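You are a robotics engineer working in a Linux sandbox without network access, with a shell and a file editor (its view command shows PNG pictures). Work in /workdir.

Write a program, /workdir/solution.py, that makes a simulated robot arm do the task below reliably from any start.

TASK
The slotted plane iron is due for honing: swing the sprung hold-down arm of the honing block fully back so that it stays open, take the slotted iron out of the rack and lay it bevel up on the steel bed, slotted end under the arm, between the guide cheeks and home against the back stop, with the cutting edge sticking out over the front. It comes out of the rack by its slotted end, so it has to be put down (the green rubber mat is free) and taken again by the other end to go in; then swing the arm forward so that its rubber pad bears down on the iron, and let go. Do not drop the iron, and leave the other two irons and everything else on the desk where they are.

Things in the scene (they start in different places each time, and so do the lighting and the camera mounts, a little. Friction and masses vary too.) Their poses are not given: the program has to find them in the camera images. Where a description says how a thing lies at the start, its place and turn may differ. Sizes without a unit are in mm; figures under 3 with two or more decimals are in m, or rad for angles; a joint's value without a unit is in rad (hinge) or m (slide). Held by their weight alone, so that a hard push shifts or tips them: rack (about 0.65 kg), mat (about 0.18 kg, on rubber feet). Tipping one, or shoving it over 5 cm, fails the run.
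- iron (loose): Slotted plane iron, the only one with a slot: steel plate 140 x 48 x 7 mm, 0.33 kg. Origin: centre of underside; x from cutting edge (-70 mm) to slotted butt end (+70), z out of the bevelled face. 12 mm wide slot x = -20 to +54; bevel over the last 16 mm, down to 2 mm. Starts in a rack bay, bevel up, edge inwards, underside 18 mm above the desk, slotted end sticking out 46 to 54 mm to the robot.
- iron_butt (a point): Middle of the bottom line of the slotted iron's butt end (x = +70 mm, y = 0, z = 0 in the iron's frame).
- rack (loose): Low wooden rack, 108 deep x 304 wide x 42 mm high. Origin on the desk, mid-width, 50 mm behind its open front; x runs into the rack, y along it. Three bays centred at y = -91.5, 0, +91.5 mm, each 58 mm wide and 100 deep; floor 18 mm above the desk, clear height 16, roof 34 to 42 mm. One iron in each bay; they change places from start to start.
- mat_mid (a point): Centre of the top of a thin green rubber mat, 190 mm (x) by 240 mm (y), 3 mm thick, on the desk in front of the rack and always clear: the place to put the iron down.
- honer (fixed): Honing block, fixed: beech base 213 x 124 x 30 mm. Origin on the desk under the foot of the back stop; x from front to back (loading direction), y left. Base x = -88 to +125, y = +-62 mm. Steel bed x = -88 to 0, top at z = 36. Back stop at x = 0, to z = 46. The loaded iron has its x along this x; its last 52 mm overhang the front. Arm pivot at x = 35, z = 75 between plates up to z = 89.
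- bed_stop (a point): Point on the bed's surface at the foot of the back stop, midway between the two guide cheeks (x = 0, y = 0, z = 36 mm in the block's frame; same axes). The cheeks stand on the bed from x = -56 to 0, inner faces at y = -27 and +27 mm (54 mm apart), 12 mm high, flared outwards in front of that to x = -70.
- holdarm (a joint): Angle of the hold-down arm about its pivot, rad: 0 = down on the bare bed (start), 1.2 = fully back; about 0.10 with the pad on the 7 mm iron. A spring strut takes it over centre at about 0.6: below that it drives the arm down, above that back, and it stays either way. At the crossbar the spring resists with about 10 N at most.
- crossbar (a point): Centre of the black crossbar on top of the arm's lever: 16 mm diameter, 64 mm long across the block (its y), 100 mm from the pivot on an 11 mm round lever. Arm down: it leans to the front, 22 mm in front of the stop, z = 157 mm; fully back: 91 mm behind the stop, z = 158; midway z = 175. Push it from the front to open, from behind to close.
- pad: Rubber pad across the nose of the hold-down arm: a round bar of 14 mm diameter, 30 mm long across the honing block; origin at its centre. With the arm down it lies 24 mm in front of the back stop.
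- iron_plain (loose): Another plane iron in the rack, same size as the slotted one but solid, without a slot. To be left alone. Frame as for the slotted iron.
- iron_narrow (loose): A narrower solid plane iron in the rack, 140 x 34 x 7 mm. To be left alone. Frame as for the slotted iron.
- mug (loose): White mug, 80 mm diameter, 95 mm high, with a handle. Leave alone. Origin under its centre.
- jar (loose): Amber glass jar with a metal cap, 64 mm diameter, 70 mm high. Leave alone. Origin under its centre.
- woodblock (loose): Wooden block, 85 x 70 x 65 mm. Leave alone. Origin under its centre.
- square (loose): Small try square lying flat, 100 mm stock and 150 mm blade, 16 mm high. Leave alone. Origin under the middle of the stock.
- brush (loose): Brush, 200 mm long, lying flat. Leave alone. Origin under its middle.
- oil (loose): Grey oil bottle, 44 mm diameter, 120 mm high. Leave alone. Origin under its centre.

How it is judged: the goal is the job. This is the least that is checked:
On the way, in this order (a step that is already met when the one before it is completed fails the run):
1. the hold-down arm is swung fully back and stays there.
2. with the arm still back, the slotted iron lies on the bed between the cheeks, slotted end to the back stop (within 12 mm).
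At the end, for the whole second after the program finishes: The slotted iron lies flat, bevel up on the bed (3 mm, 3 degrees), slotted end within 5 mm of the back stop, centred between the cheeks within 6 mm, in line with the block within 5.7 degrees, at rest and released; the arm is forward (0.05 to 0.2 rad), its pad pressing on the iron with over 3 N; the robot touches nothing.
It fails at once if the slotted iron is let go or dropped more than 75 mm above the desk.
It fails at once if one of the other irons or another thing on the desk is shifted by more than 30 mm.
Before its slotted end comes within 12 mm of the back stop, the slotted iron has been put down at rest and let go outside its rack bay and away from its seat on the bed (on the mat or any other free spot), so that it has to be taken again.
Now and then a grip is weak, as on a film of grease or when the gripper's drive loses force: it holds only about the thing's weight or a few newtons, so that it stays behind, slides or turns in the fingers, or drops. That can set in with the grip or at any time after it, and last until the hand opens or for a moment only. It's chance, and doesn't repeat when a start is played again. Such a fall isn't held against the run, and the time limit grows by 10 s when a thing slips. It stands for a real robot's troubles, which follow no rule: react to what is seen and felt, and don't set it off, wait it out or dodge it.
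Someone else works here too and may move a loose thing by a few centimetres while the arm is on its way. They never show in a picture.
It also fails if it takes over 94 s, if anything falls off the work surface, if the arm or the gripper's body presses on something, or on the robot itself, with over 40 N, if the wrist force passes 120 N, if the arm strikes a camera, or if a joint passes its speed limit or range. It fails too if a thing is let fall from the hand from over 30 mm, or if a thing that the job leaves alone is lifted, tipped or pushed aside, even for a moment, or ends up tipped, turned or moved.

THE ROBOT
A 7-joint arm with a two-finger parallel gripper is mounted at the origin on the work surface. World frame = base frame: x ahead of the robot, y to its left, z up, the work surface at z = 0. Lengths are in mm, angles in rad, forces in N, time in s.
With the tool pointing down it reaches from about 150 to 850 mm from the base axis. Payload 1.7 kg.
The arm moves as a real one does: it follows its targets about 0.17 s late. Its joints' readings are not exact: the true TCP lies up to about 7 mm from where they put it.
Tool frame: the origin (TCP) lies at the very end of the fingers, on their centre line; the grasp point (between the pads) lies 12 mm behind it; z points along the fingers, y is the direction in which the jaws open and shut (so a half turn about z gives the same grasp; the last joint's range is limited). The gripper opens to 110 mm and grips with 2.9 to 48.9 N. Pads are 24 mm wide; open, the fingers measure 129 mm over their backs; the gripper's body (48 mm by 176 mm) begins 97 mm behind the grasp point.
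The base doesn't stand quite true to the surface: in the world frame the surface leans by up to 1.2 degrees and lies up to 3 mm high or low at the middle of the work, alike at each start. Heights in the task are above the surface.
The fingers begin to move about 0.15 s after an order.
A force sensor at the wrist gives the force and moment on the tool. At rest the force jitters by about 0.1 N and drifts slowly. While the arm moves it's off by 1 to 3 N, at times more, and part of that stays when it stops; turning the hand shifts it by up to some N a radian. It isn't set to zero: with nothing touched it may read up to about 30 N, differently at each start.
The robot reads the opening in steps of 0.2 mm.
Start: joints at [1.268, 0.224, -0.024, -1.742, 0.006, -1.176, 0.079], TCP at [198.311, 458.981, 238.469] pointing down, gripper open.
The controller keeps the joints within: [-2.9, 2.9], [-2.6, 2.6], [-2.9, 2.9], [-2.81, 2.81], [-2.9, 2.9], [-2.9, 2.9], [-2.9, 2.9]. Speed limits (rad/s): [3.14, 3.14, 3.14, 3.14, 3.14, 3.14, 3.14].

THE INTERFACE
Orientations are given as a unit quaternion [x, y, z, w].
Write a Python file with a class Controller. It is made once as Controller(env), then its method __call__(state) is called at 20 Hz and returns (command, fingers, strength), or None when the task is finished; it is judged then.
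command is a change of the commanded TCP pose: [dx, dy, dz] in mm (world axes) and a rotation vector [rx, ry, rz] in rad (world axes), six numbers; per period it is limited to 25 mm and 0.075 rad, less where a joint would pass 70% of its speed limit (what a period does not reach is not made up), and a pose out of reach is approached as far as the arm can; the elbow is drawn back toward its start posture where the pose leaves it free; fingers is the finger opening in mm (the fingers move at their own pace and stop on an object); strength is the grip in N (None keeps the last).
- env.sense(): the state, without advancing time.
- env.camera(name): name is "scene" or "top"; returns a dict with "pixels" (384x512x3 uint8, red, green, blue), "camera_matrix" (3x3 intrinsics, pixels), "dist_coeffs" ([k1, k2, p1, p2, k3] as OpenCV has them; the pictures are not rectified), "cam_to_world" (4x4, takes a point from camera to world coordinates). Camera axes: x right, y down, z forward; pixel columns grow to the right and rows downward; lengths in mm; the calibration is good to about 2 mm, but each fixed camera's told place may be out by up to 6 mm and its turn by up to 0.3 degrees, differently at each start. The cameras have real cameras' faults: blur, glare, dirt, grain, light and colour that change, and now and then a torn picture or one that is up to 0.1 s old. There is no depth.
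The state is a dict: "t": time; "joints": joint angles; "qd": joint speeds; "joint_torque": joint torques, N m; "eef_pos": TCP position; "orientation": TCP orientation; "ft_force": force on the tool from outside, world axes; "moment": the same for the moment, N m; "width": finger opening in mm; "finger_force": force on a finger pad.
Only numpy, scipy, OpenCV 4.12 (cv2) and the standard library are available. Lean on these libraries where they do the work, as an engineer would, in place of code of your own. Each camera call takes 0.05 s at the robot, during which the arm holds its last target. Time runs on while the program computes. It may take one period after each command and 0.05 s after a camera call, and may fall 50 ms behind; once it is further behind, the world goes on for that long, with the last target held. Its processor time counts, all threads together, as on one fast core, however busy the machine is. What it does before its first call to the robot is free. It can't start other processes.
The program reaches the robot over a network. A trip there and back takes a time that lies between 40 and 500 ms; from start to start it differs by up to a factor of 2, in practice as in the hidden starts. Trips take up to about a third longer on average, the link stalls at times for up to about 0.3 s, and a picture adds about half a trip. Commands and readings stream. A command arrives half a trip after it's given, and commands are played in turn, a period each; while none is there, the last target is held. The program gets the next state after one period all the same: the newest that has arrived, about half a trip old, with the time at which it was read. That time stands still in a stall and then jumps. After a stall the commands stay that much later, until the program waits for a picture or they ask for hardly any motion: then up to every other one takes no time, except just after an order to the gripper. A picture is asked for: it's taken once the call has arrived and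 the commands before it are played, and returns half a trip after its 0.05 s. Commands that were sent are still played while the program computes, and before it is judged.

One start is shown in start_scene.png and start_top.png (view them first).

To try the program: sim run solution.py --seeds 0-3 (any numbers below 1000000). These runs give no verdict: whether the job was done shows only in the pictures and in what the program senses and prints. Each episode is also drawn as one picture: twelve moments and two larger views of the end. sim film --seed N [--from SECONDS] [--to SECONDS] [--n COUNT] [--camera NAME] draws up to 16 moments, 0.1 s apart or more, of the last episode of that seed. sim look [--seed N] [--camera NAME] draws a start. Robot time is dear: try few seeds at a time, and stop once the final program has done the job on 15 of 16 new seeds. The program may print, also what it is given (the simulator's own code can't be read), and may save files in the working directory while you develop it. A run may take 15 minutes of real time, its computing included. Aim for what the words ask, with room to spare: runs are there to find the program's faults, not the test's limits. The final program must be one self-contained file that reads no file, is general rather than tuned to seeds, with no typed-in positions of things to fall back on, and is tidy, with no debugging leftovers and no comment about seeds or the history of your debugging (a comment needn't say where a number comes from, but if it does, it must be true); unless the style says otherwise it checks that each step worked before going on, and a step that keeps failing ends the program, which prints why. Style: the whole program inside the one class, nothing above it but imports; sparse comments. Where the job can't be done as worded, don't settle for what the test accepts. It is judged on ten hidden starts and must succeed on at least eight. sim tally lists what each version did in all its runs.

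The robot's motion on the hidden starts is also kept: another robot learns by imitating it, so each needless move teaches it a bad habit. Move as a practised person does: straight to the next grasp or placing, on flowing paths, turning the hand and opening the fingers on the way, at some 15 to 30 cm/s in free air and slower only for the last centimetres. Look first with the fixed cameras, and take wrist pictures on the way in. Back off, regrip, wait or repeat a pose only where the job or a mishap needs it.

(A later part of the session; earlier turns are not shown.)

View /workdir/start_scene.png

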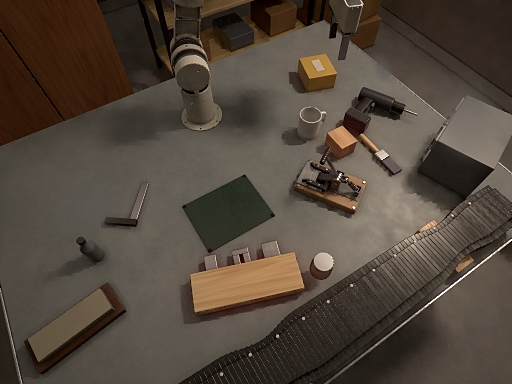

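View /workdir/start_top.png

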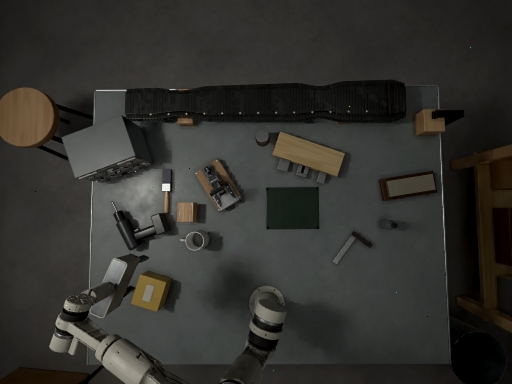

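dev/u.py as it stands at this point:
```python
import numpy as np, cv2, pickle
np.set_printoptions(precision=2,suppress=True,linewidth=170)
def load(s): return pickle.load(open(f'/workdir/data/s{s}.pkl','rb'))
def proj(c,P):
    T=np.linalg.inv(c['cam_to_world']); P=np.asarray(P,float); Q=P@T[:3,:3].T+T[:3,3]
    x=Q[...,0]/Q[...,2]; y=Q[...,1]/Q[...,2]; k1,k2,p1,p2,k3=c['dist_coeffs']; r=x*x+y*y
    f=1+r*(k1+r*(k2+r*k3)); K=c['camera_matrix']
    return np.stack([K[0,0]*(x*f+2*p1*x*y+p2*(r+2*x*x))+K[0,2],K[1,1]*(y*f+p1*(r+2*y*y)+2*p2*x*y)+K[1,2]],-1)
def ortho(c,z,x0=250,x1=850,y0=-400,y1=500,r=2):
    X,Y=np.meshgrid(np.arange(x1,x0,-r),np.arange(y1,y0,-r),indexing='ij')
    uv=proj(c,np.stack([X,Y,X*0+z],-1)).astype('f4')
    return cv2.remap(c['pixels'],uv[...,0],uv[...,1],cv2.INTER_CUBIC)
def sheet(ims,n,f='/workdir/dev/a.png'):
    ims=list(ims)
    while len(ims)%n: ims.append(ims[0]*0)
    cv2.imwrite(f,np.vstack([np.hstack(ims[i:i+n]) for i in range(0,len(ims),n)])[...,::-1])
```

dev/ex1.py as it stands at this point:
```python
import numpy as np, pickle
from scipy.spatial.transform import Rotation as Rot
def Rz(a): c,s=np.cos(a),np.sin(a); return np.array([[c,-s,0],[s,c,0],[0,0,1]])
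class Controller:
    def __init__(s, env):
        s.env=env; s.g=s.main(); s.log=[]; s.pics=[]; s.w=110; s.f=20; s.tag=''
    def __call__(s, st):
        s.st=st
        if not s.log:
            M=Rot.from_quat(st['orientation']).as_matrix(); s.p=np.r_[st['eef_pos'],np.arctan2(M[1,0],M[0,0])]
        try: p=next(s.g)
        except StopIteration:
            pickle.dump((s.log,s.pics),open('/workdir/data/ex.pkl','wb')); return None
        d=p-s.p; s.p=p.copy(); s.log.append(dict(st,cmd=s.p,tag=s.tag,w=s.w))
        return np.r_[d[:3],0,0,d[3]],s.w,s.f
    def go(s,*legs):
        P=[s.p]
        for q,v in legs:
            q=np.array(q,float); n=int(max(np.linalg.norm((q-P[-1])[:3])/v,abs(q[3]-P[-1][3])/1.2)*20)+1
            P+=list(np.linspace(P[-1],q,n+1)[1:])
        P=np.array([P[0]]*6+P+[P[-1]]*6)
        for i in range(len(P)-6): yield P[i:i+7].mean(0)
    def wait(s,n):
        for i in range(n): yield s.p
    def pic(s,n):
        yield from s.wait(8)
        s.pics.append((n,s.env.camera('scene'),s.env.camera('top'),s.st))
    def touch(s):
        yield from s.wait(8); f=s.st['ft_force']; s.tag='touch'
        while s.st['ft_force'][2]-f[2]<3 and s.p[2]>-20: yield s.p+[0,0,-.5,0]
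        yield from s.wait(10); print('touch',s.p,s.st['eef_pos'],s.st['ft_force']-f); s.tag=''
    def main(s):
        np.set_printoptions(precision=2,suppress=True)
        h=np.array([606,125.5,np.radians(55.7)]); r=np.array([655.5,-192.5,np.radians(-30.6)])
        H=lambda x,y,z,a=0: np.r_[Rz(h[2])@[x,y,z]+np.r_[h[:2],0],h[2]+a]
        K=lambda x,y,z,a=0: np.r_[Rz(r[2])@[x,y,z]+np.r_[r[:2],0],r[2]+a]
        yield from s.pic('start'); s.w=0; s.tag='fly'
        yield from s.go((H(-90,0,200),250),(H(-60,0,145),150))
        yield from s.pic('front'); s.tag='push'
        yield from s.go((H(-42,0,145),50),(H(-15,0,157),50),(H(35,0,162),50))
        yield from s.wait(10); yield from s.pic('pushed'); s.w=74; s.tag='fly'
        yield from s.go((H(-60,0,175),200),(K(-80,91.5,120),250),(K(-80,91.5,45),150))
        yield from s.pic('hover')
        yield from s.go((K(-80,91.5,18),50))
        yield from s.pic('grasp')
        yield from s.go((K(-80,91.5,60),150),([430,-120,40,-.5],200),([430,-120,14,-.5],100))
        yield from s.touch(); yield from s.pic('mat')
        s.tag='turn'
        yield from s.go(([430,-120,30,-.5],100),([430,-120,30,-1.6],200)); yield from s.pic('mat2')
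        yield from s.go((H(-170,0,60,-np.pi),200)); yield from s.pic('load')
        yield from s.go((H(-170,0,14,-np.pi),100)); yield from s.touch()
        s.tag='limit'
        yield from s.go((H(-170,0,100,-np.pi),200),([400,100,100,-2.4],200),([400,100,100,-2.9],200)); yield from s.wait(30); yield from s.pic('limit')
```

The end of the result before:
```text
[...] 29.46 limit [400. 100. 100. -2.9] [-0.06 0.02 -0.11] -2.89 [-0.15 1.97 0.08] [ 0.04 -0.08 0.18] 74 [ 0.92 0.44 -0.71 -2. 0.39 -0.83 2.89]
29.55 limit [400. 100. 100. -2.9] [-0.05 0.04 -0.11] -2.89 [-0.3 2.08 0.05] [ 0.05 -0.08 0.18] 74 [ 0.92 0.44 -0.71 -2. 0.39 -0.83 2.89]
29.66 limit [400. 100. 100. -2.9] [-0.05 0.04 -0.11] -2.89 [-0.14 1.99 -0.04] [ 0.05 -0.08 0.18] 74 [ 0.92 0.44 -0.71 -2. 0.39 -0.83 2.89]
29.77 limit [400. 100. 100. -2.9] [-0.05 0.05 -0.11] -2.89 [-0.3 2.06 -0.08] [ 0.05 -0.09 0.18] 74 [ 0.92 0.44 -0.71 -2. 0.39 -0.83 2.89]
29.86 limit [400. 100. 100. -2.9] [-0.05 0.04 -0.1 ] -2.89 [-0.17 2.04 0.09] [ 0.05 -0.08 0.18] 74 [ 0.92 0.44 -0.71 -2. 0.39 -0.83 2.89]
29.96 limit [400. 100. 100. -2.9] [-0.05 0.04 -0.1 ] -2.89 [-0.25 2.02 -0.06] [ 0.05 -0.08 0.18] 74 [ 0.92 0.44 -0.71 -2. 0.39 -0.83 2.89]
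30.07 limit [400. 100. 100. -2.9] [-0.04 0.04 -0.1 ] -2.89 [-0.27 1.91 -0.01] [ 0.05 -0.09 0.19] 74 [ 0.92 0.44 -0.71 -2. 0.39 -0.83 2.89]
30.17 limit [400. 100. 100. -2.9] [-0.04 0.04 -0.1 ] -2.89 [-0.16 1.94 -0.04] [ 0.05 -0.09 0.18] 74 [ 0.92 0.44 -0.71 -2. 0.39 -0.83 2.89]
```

```bash
cd /workdir/dev; cp ../data/ex.pkl ../data/ex1.pkl; cat > vp.py <<'E'
from u import *
from scipy.spatial.transform import Rotation as Rot
L,P=pickle.load(open('../data/ex.pkl','rb'))
for k,f in ((1,'a.png'),(2,'b.png')):
  out=[]
  for p in P:
    c=p[k]; st=p[3]; u=proj(c,st['eef_pos']).astype(int); M=Rot.from_quat(st['orientation']).as_matrix()
    im=cv2.copyMakeBorder(c['pixels'],80,80,80,80,0)[u[1]+10:u[1]+130,u[0]+20:u[0]+140]
    im=cv2.resize(im,None,fx=5,fy=5,interpolation=cv2.INTER_CUBIC)
    for sx in (-12,12):
      for sy in (-1,1):
        for t in (0,9.5):
          q=(proj(c,st['eef_pos']+M@[sx,sy*(st['width']/2+t),0])-u+[60.5,70.5])*5
          cv2.circle(im,tuple(q.astype(int)),1,(255,0,0),-1)
    cv2.putText(im,p[0],(5,20),0,.7,(255,255,0)); out.append(im)
  sheet(out,3,f)
E
python3 vp.py
```

View /workdir/dev/a.png

View /workdir/dev/b.png

View /workdir/pics/film_27_1.png

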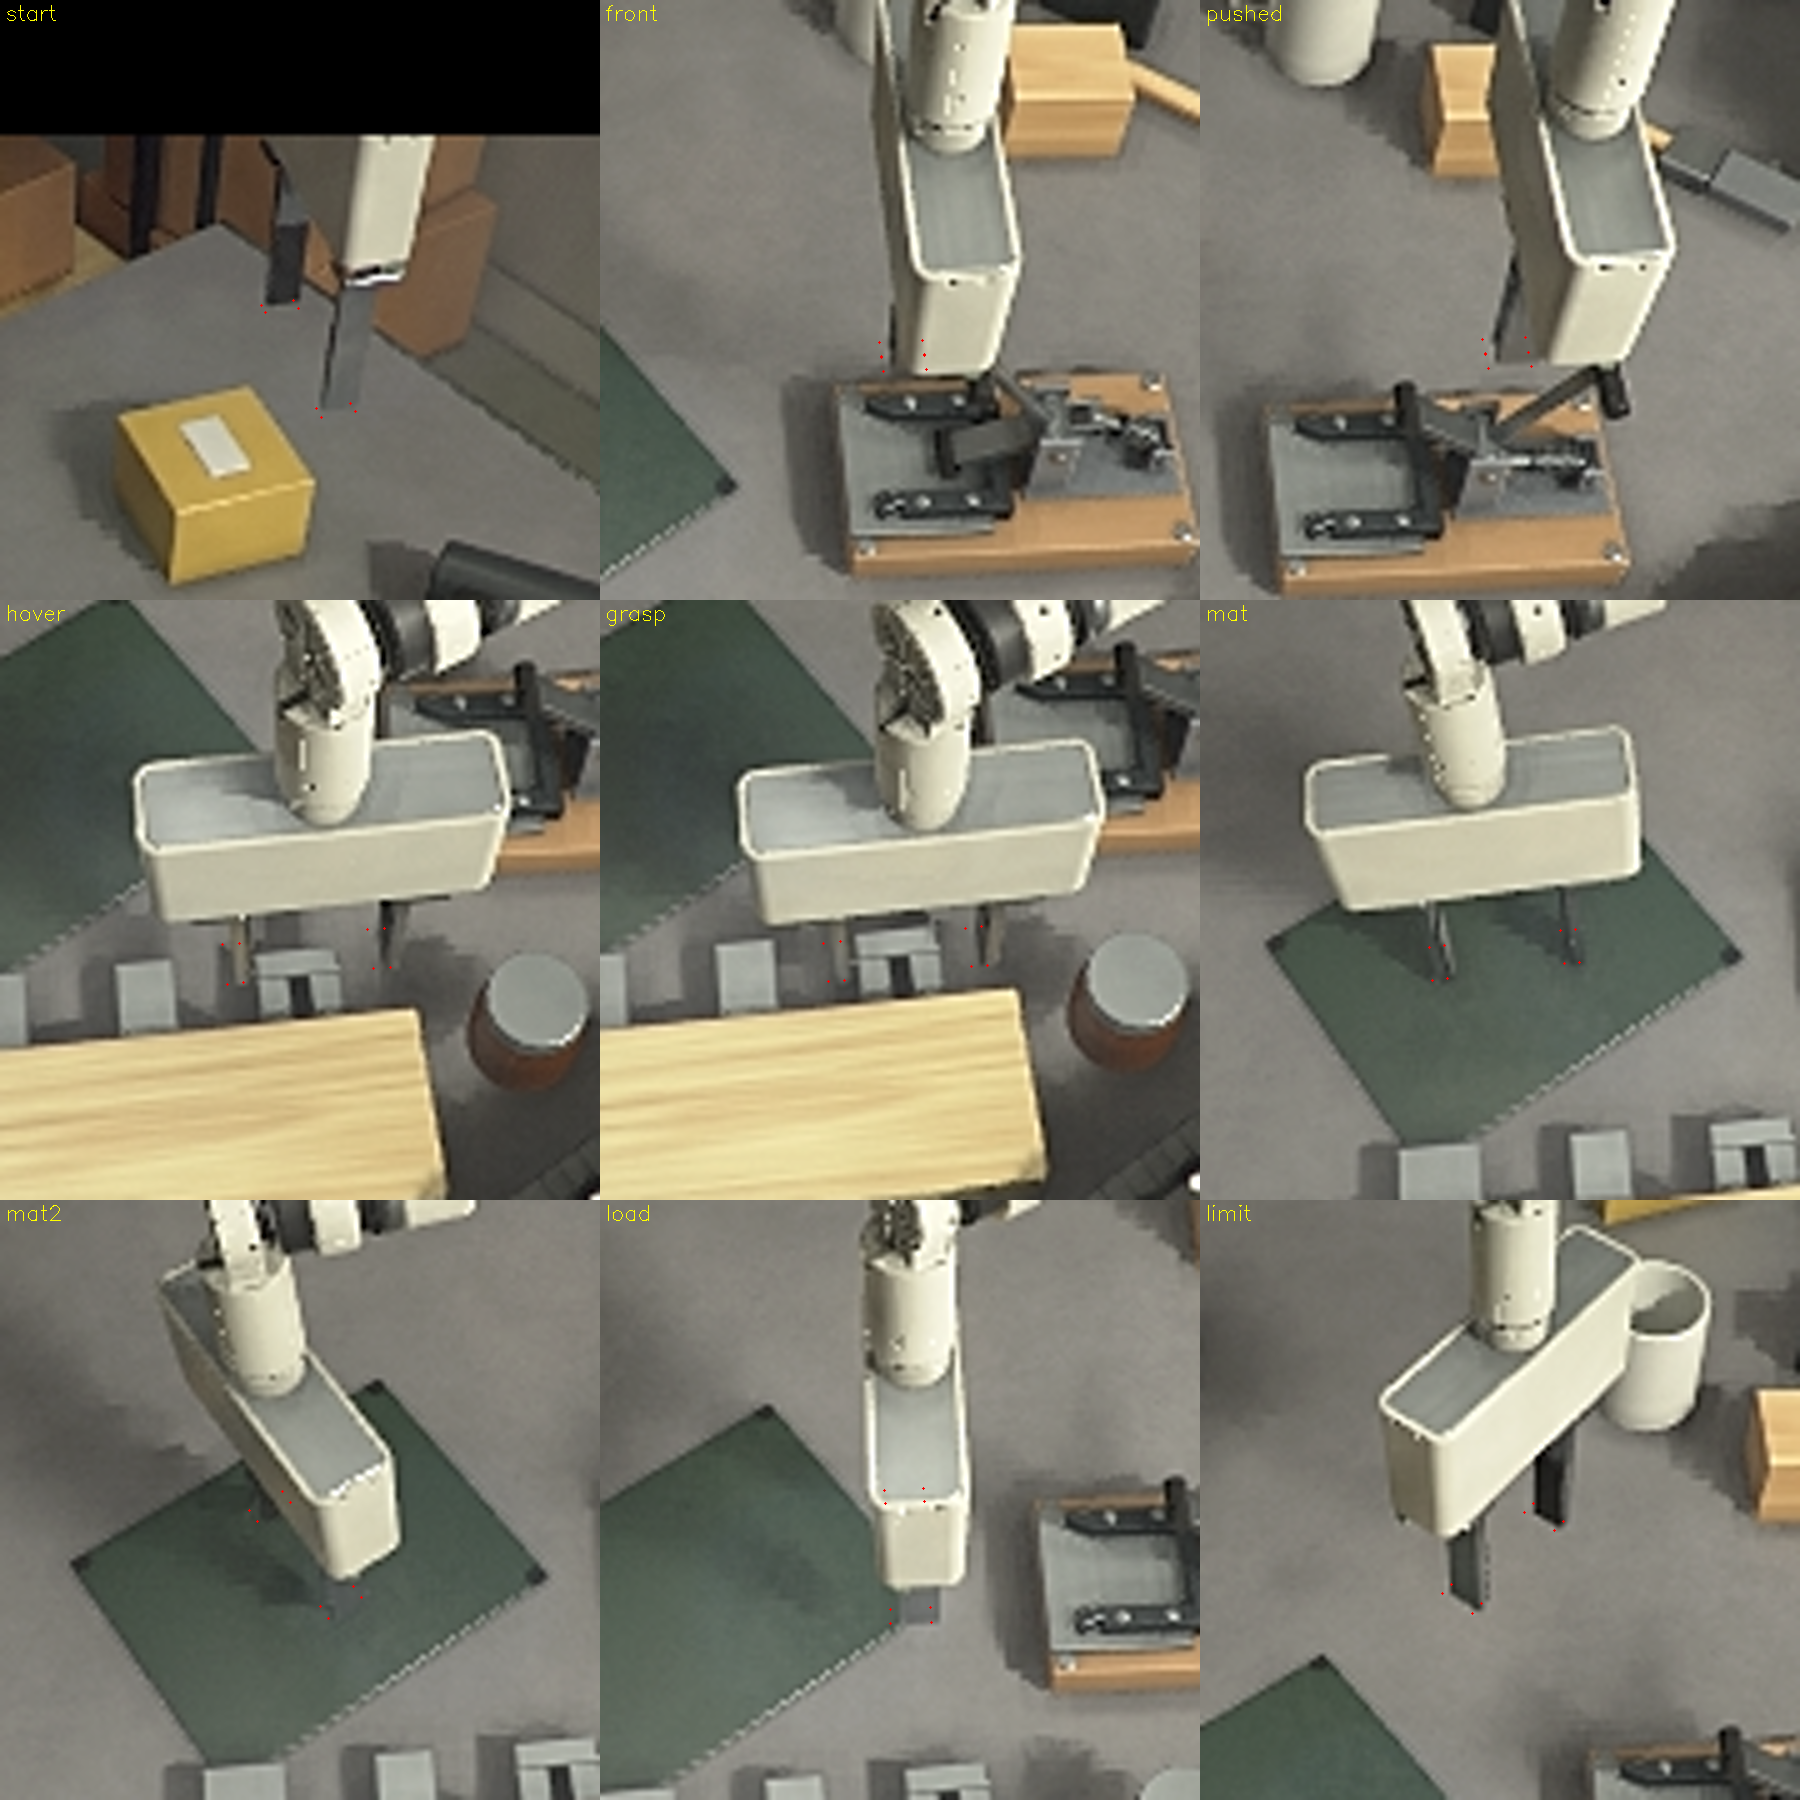

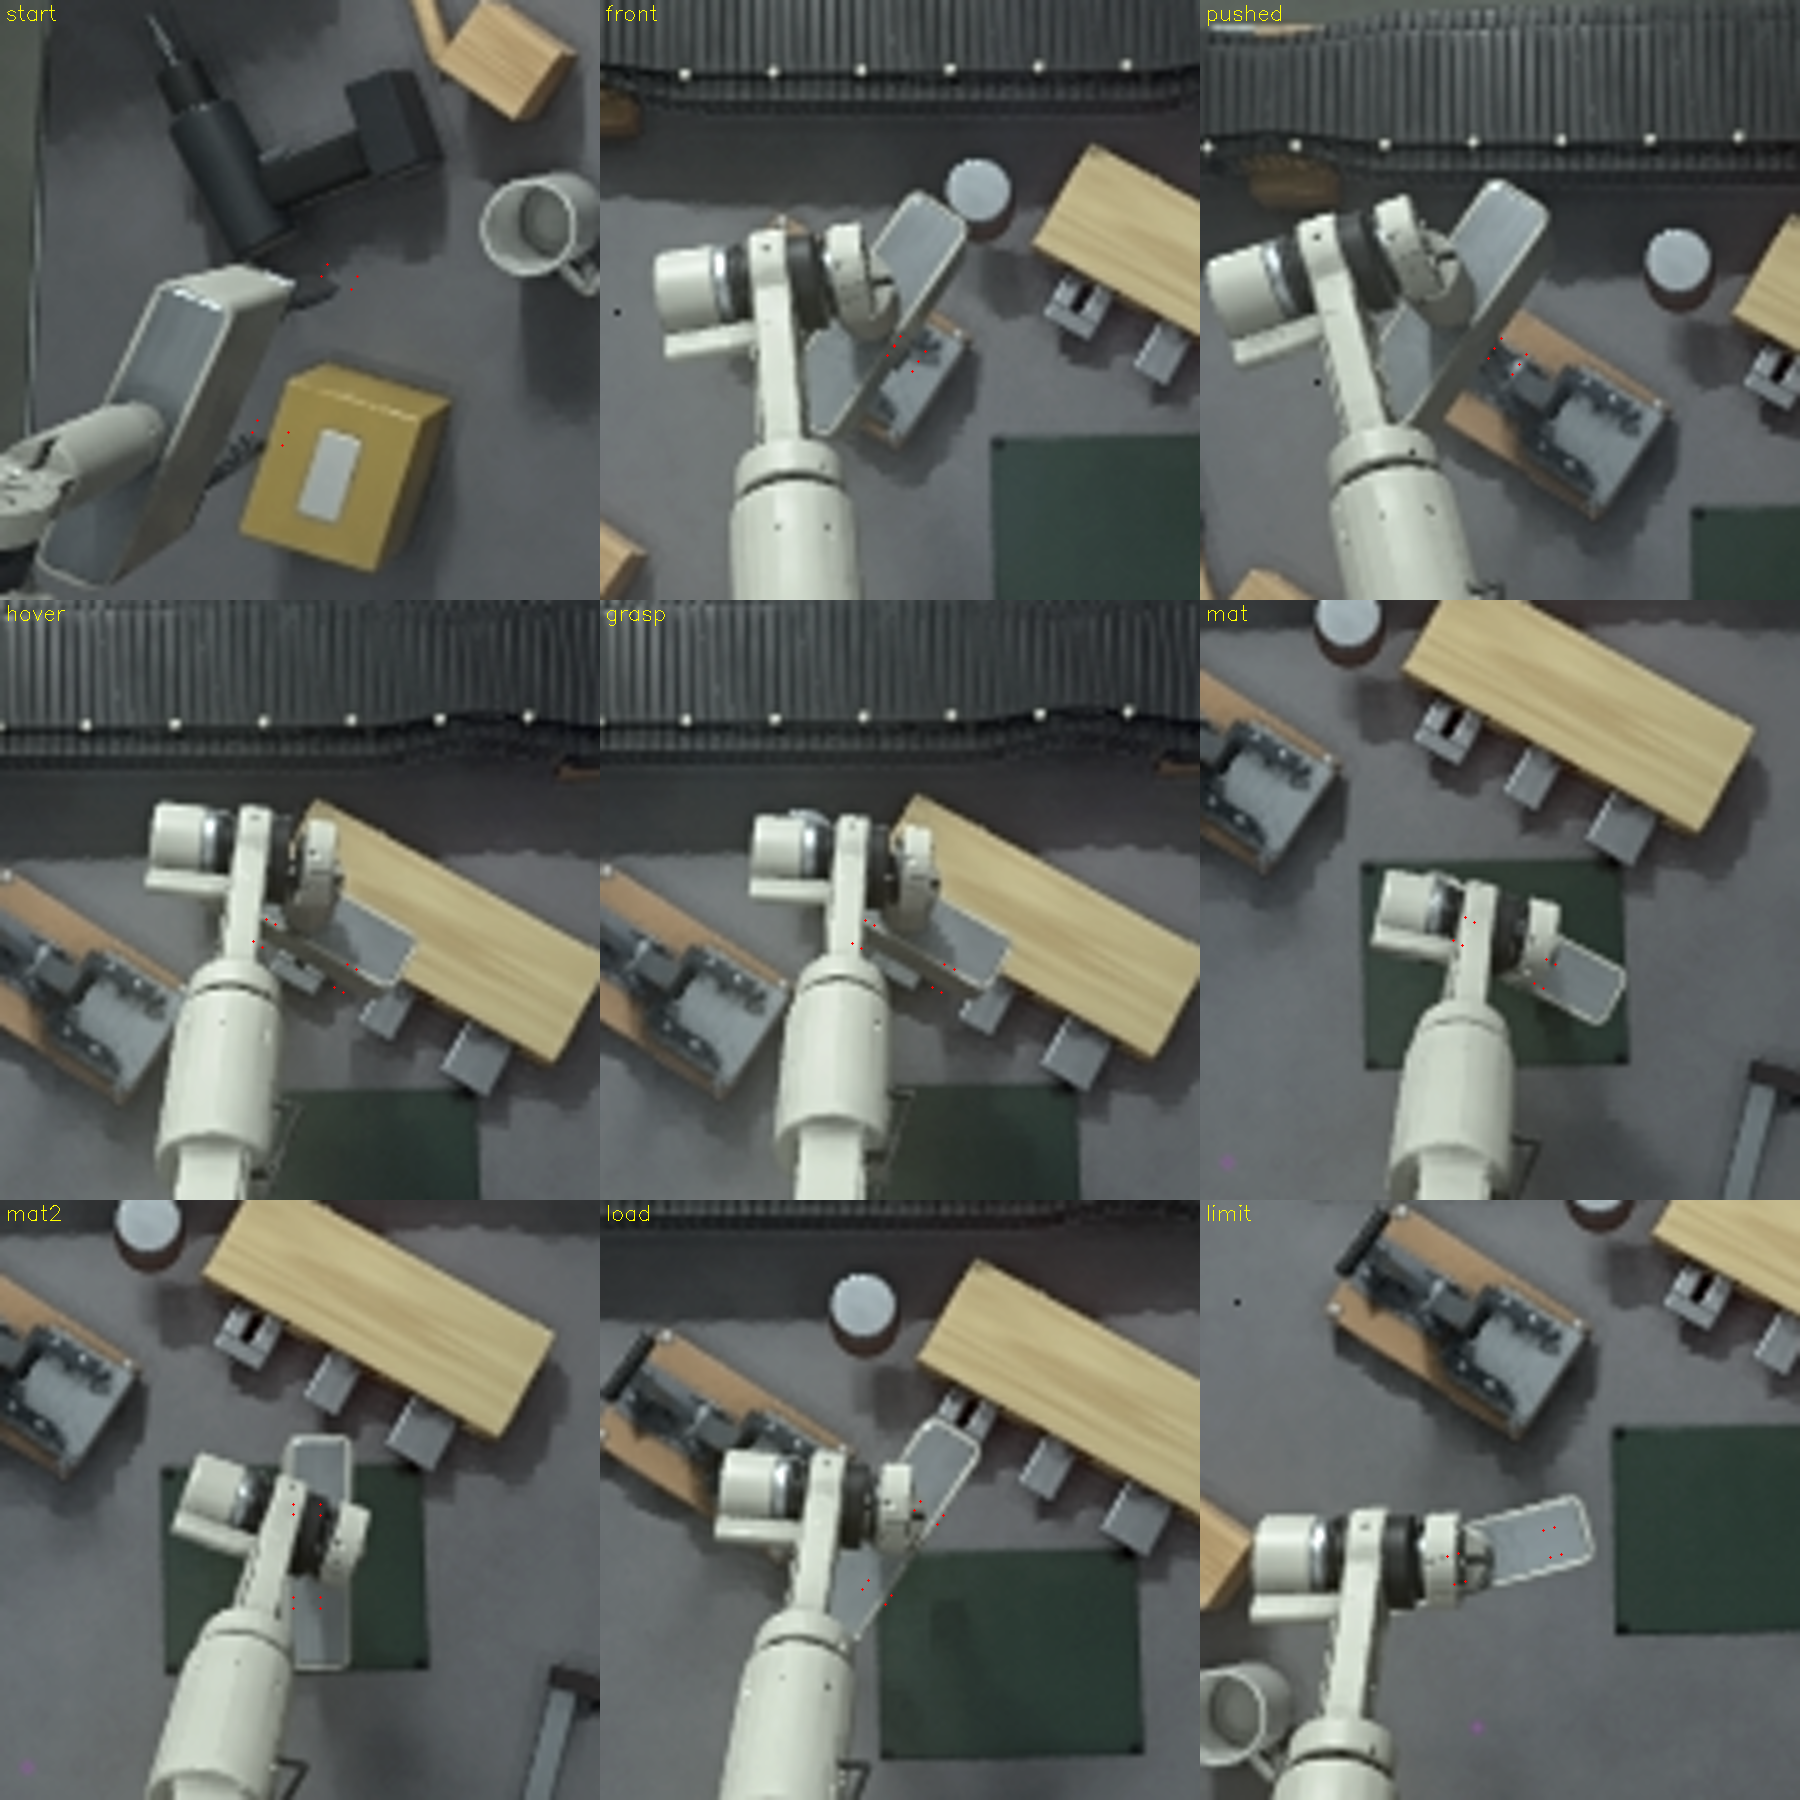

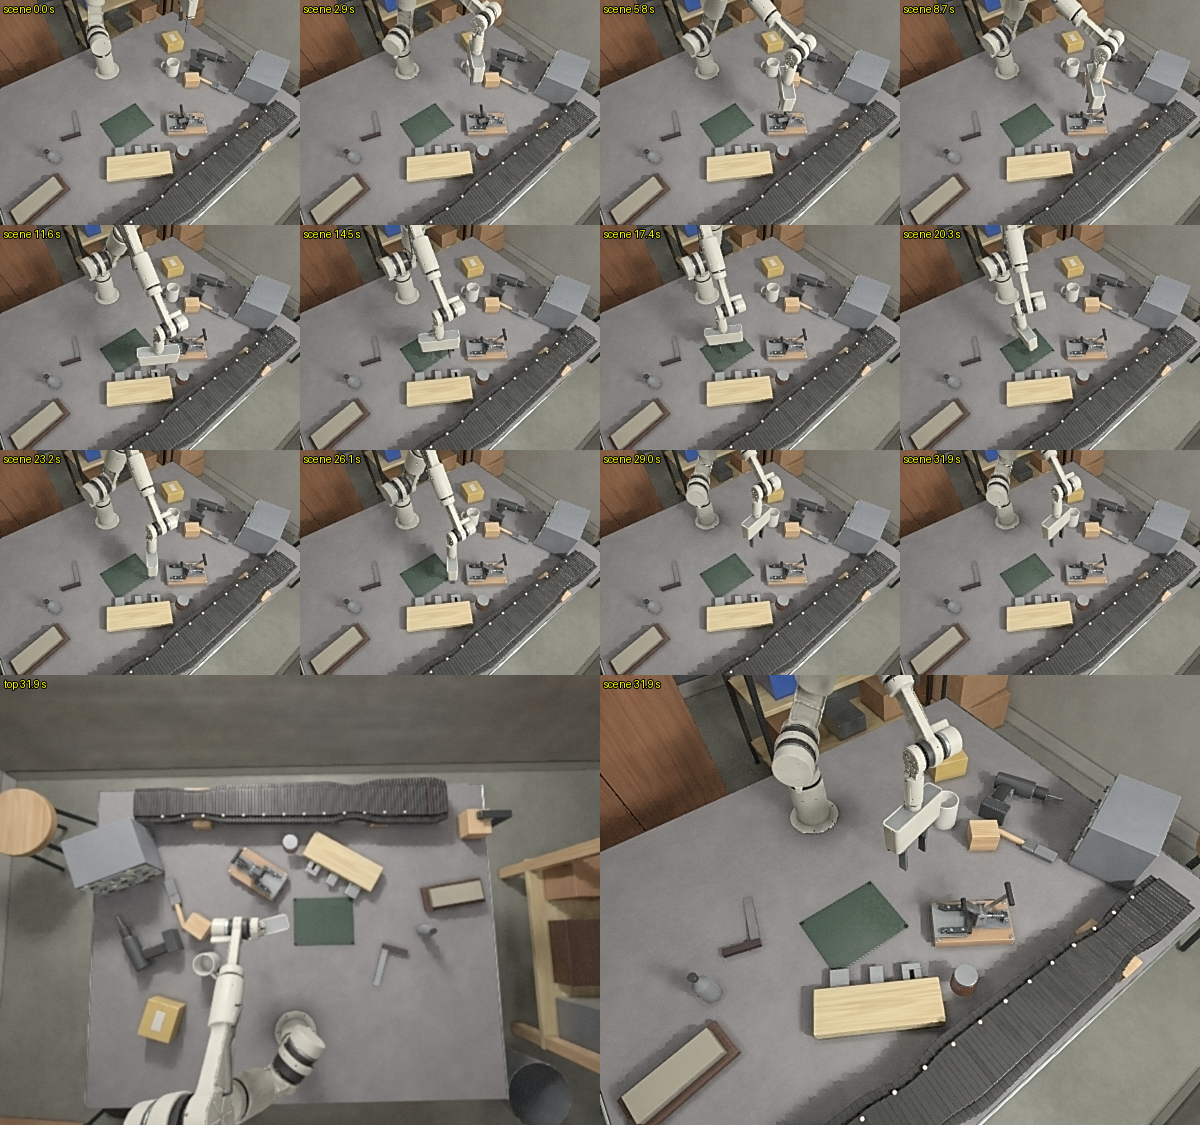

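```bash
cd /workdir/dev; python3 - <<'E'
s=open('ex1.py').read()
s=s[:s.index('    def touch')]+'''    def touch(s):
        yield from s.wait(6); f=s.st['ft_force']; m=s.st['moment']; s.tag='touch'
        while s.st['ft_force'][2]-f[2]<2.5 and s.p[2]>-20: yield s.p+[0,0,-.5,0]
        print('touch',s.p[3].round(2),s.st['eef_pos'],s.st['ft_force']-f); s.tag='after'
        yield np.r_[s.st['eef_pos'],s.p[3]]
        yield from s.wait(6); print('    ',s.st['eef_pos'],s.st['ft_force']-f)
    def main(s):
        np.set_printoptions(precision=2,suppress=True); s.w=0
        yield from s.go(([330,200,200,.5],300))
        for x,y,a in ((570,10,0),(470,-310,-.4),(280,-150,-1.5),(400,50,-2.5)):
            yield from s.go(([*s.p[:2],max(s.p[2],60),s.p[3]],200),([x,y,60,a],300),([x,y,9,a],150))
            yield from s.touch(); s.pics.append(('t',s.env.camera('scene'),s.env.camera('top'),s.st))
'''
open('ex2.py','w').write(s)
E
cd ..; for s in 0 3 9; do sim run dev/ex2.py --seeds $s; cp data/ex.pkl data/ex2_$s.pkl; done
```

```bash
cd /workdir; for s in $(seq 100 147); do sim look --seed $s --camera top; done | awk '{print $2}' > dev/looks.txt; cd dev; python3 -c "
from u import *
sheet([cv2.resize(cv2.imread(f.strip())[100:270,150:380,::-1],None,fx=1.3,fy=1.3) for f in open('looks.txt')],6)"; xargs rm < looks.txt
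```

View /workdir/dev/a.png

```text
seed 0: ran (19.92 s)
  peaks (forces smoothed over 0.04 s; joint_speed as a share of its limit): {'wrist_N': 47.18, 'joint_speed': 0.59}
  printed:
    touch 0.0 [570.13  10.01  -5.52] [-1.73  0.42  7.58]
         [570.14  10.03  -5.55] [-2.68  0.74  9.46]
    touch -0.4 [ 470.07 -309.98   -0.12] [0.29 0.55 3.  ]
         [ 470.09 -309.99   -0.2 ] [-1.78  2.52  9.23]
    touch -1.5 [ 280.07 -149.98    1.52] [-1.28  1.66 17.13]
         [ 280.08 -149.98    1.52] [-1.55  1.94 15.63]
    touch -2.5 [400.08  50.02  -3.08] [-3.02  1.64 16.46]
         [400.09  50.03  -3.06] [-3.09  1.23 14.15]
seed 0 drawn, picture: /workdir/pics/film_28_0.png
1 run
seed 3: ran (20.64 s)
  peaks (forces smoothed over 0.04 s; joint_speed as a share of its limit): {'wrist_N': 70.08, 'joint_speed': 0.59}
  printed:
    touch 0.0 [570.12  10.02  -5.53] [-1.47  0.48  7.59]
         [570.13  10.03  -5.55] [-2.07  0.67  8.24]
    touch -0.4 [ 470.09 -310.     -0.18] [-1.23  1.57  7.9 ]
         [ 470.1  -310.     -0.21] [-2.21  2.49 10.67]
    touch -1.5 [ 280.07 -149.98    1.48] [-2.11  2.81 23.54]
         [ 280.08 -149.98    1.47] [-3.24  3.59 24.42]
    touch -2.5 [400.08  50.02  -3.06] [-2.57  0.47 14.7 ]
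         [400.1   50.03  -3.25] [-12.06   1.93  49.12]
seed 3 drawn, picture: /workdir/pics/film_29_3.png
1 run
seed 9: ran (20.34 s)
  peaks (forces smoothed over 0.04 s; joint_speed as a share of its limit): {'wrist_N': 70.02, 'joint_speed': 0.59}
  printed:
    touch 0.0 [570.14  10.01  -5.58] [-3.23  1.43 12.88]
         [570.13  10.02  -5.56] [-2.31  1.14 10.08]
    touch -0.4 [ 470.09 -310.     -0.19] [-1.16  2.28  8.88]
         [ 470.1 -310.    -0.2] [-1.61  2.5   9.41]
    touch -1.5 [ 280.08 -149.98    1.52] [-1.46  1.76 16.86]
         [ 280.1  -149.98    1.46] [-3.66  3.51 26.  ]
    touch -2.5 [400.08  50.01  -3.07] [-2.69  0.52 16.47]
         [400.09  50.02  -3.08] [-3.63  0.49 16.51]
seed 9 drawn, picture: /workdir/pics/film_30_9.png
1 run
```

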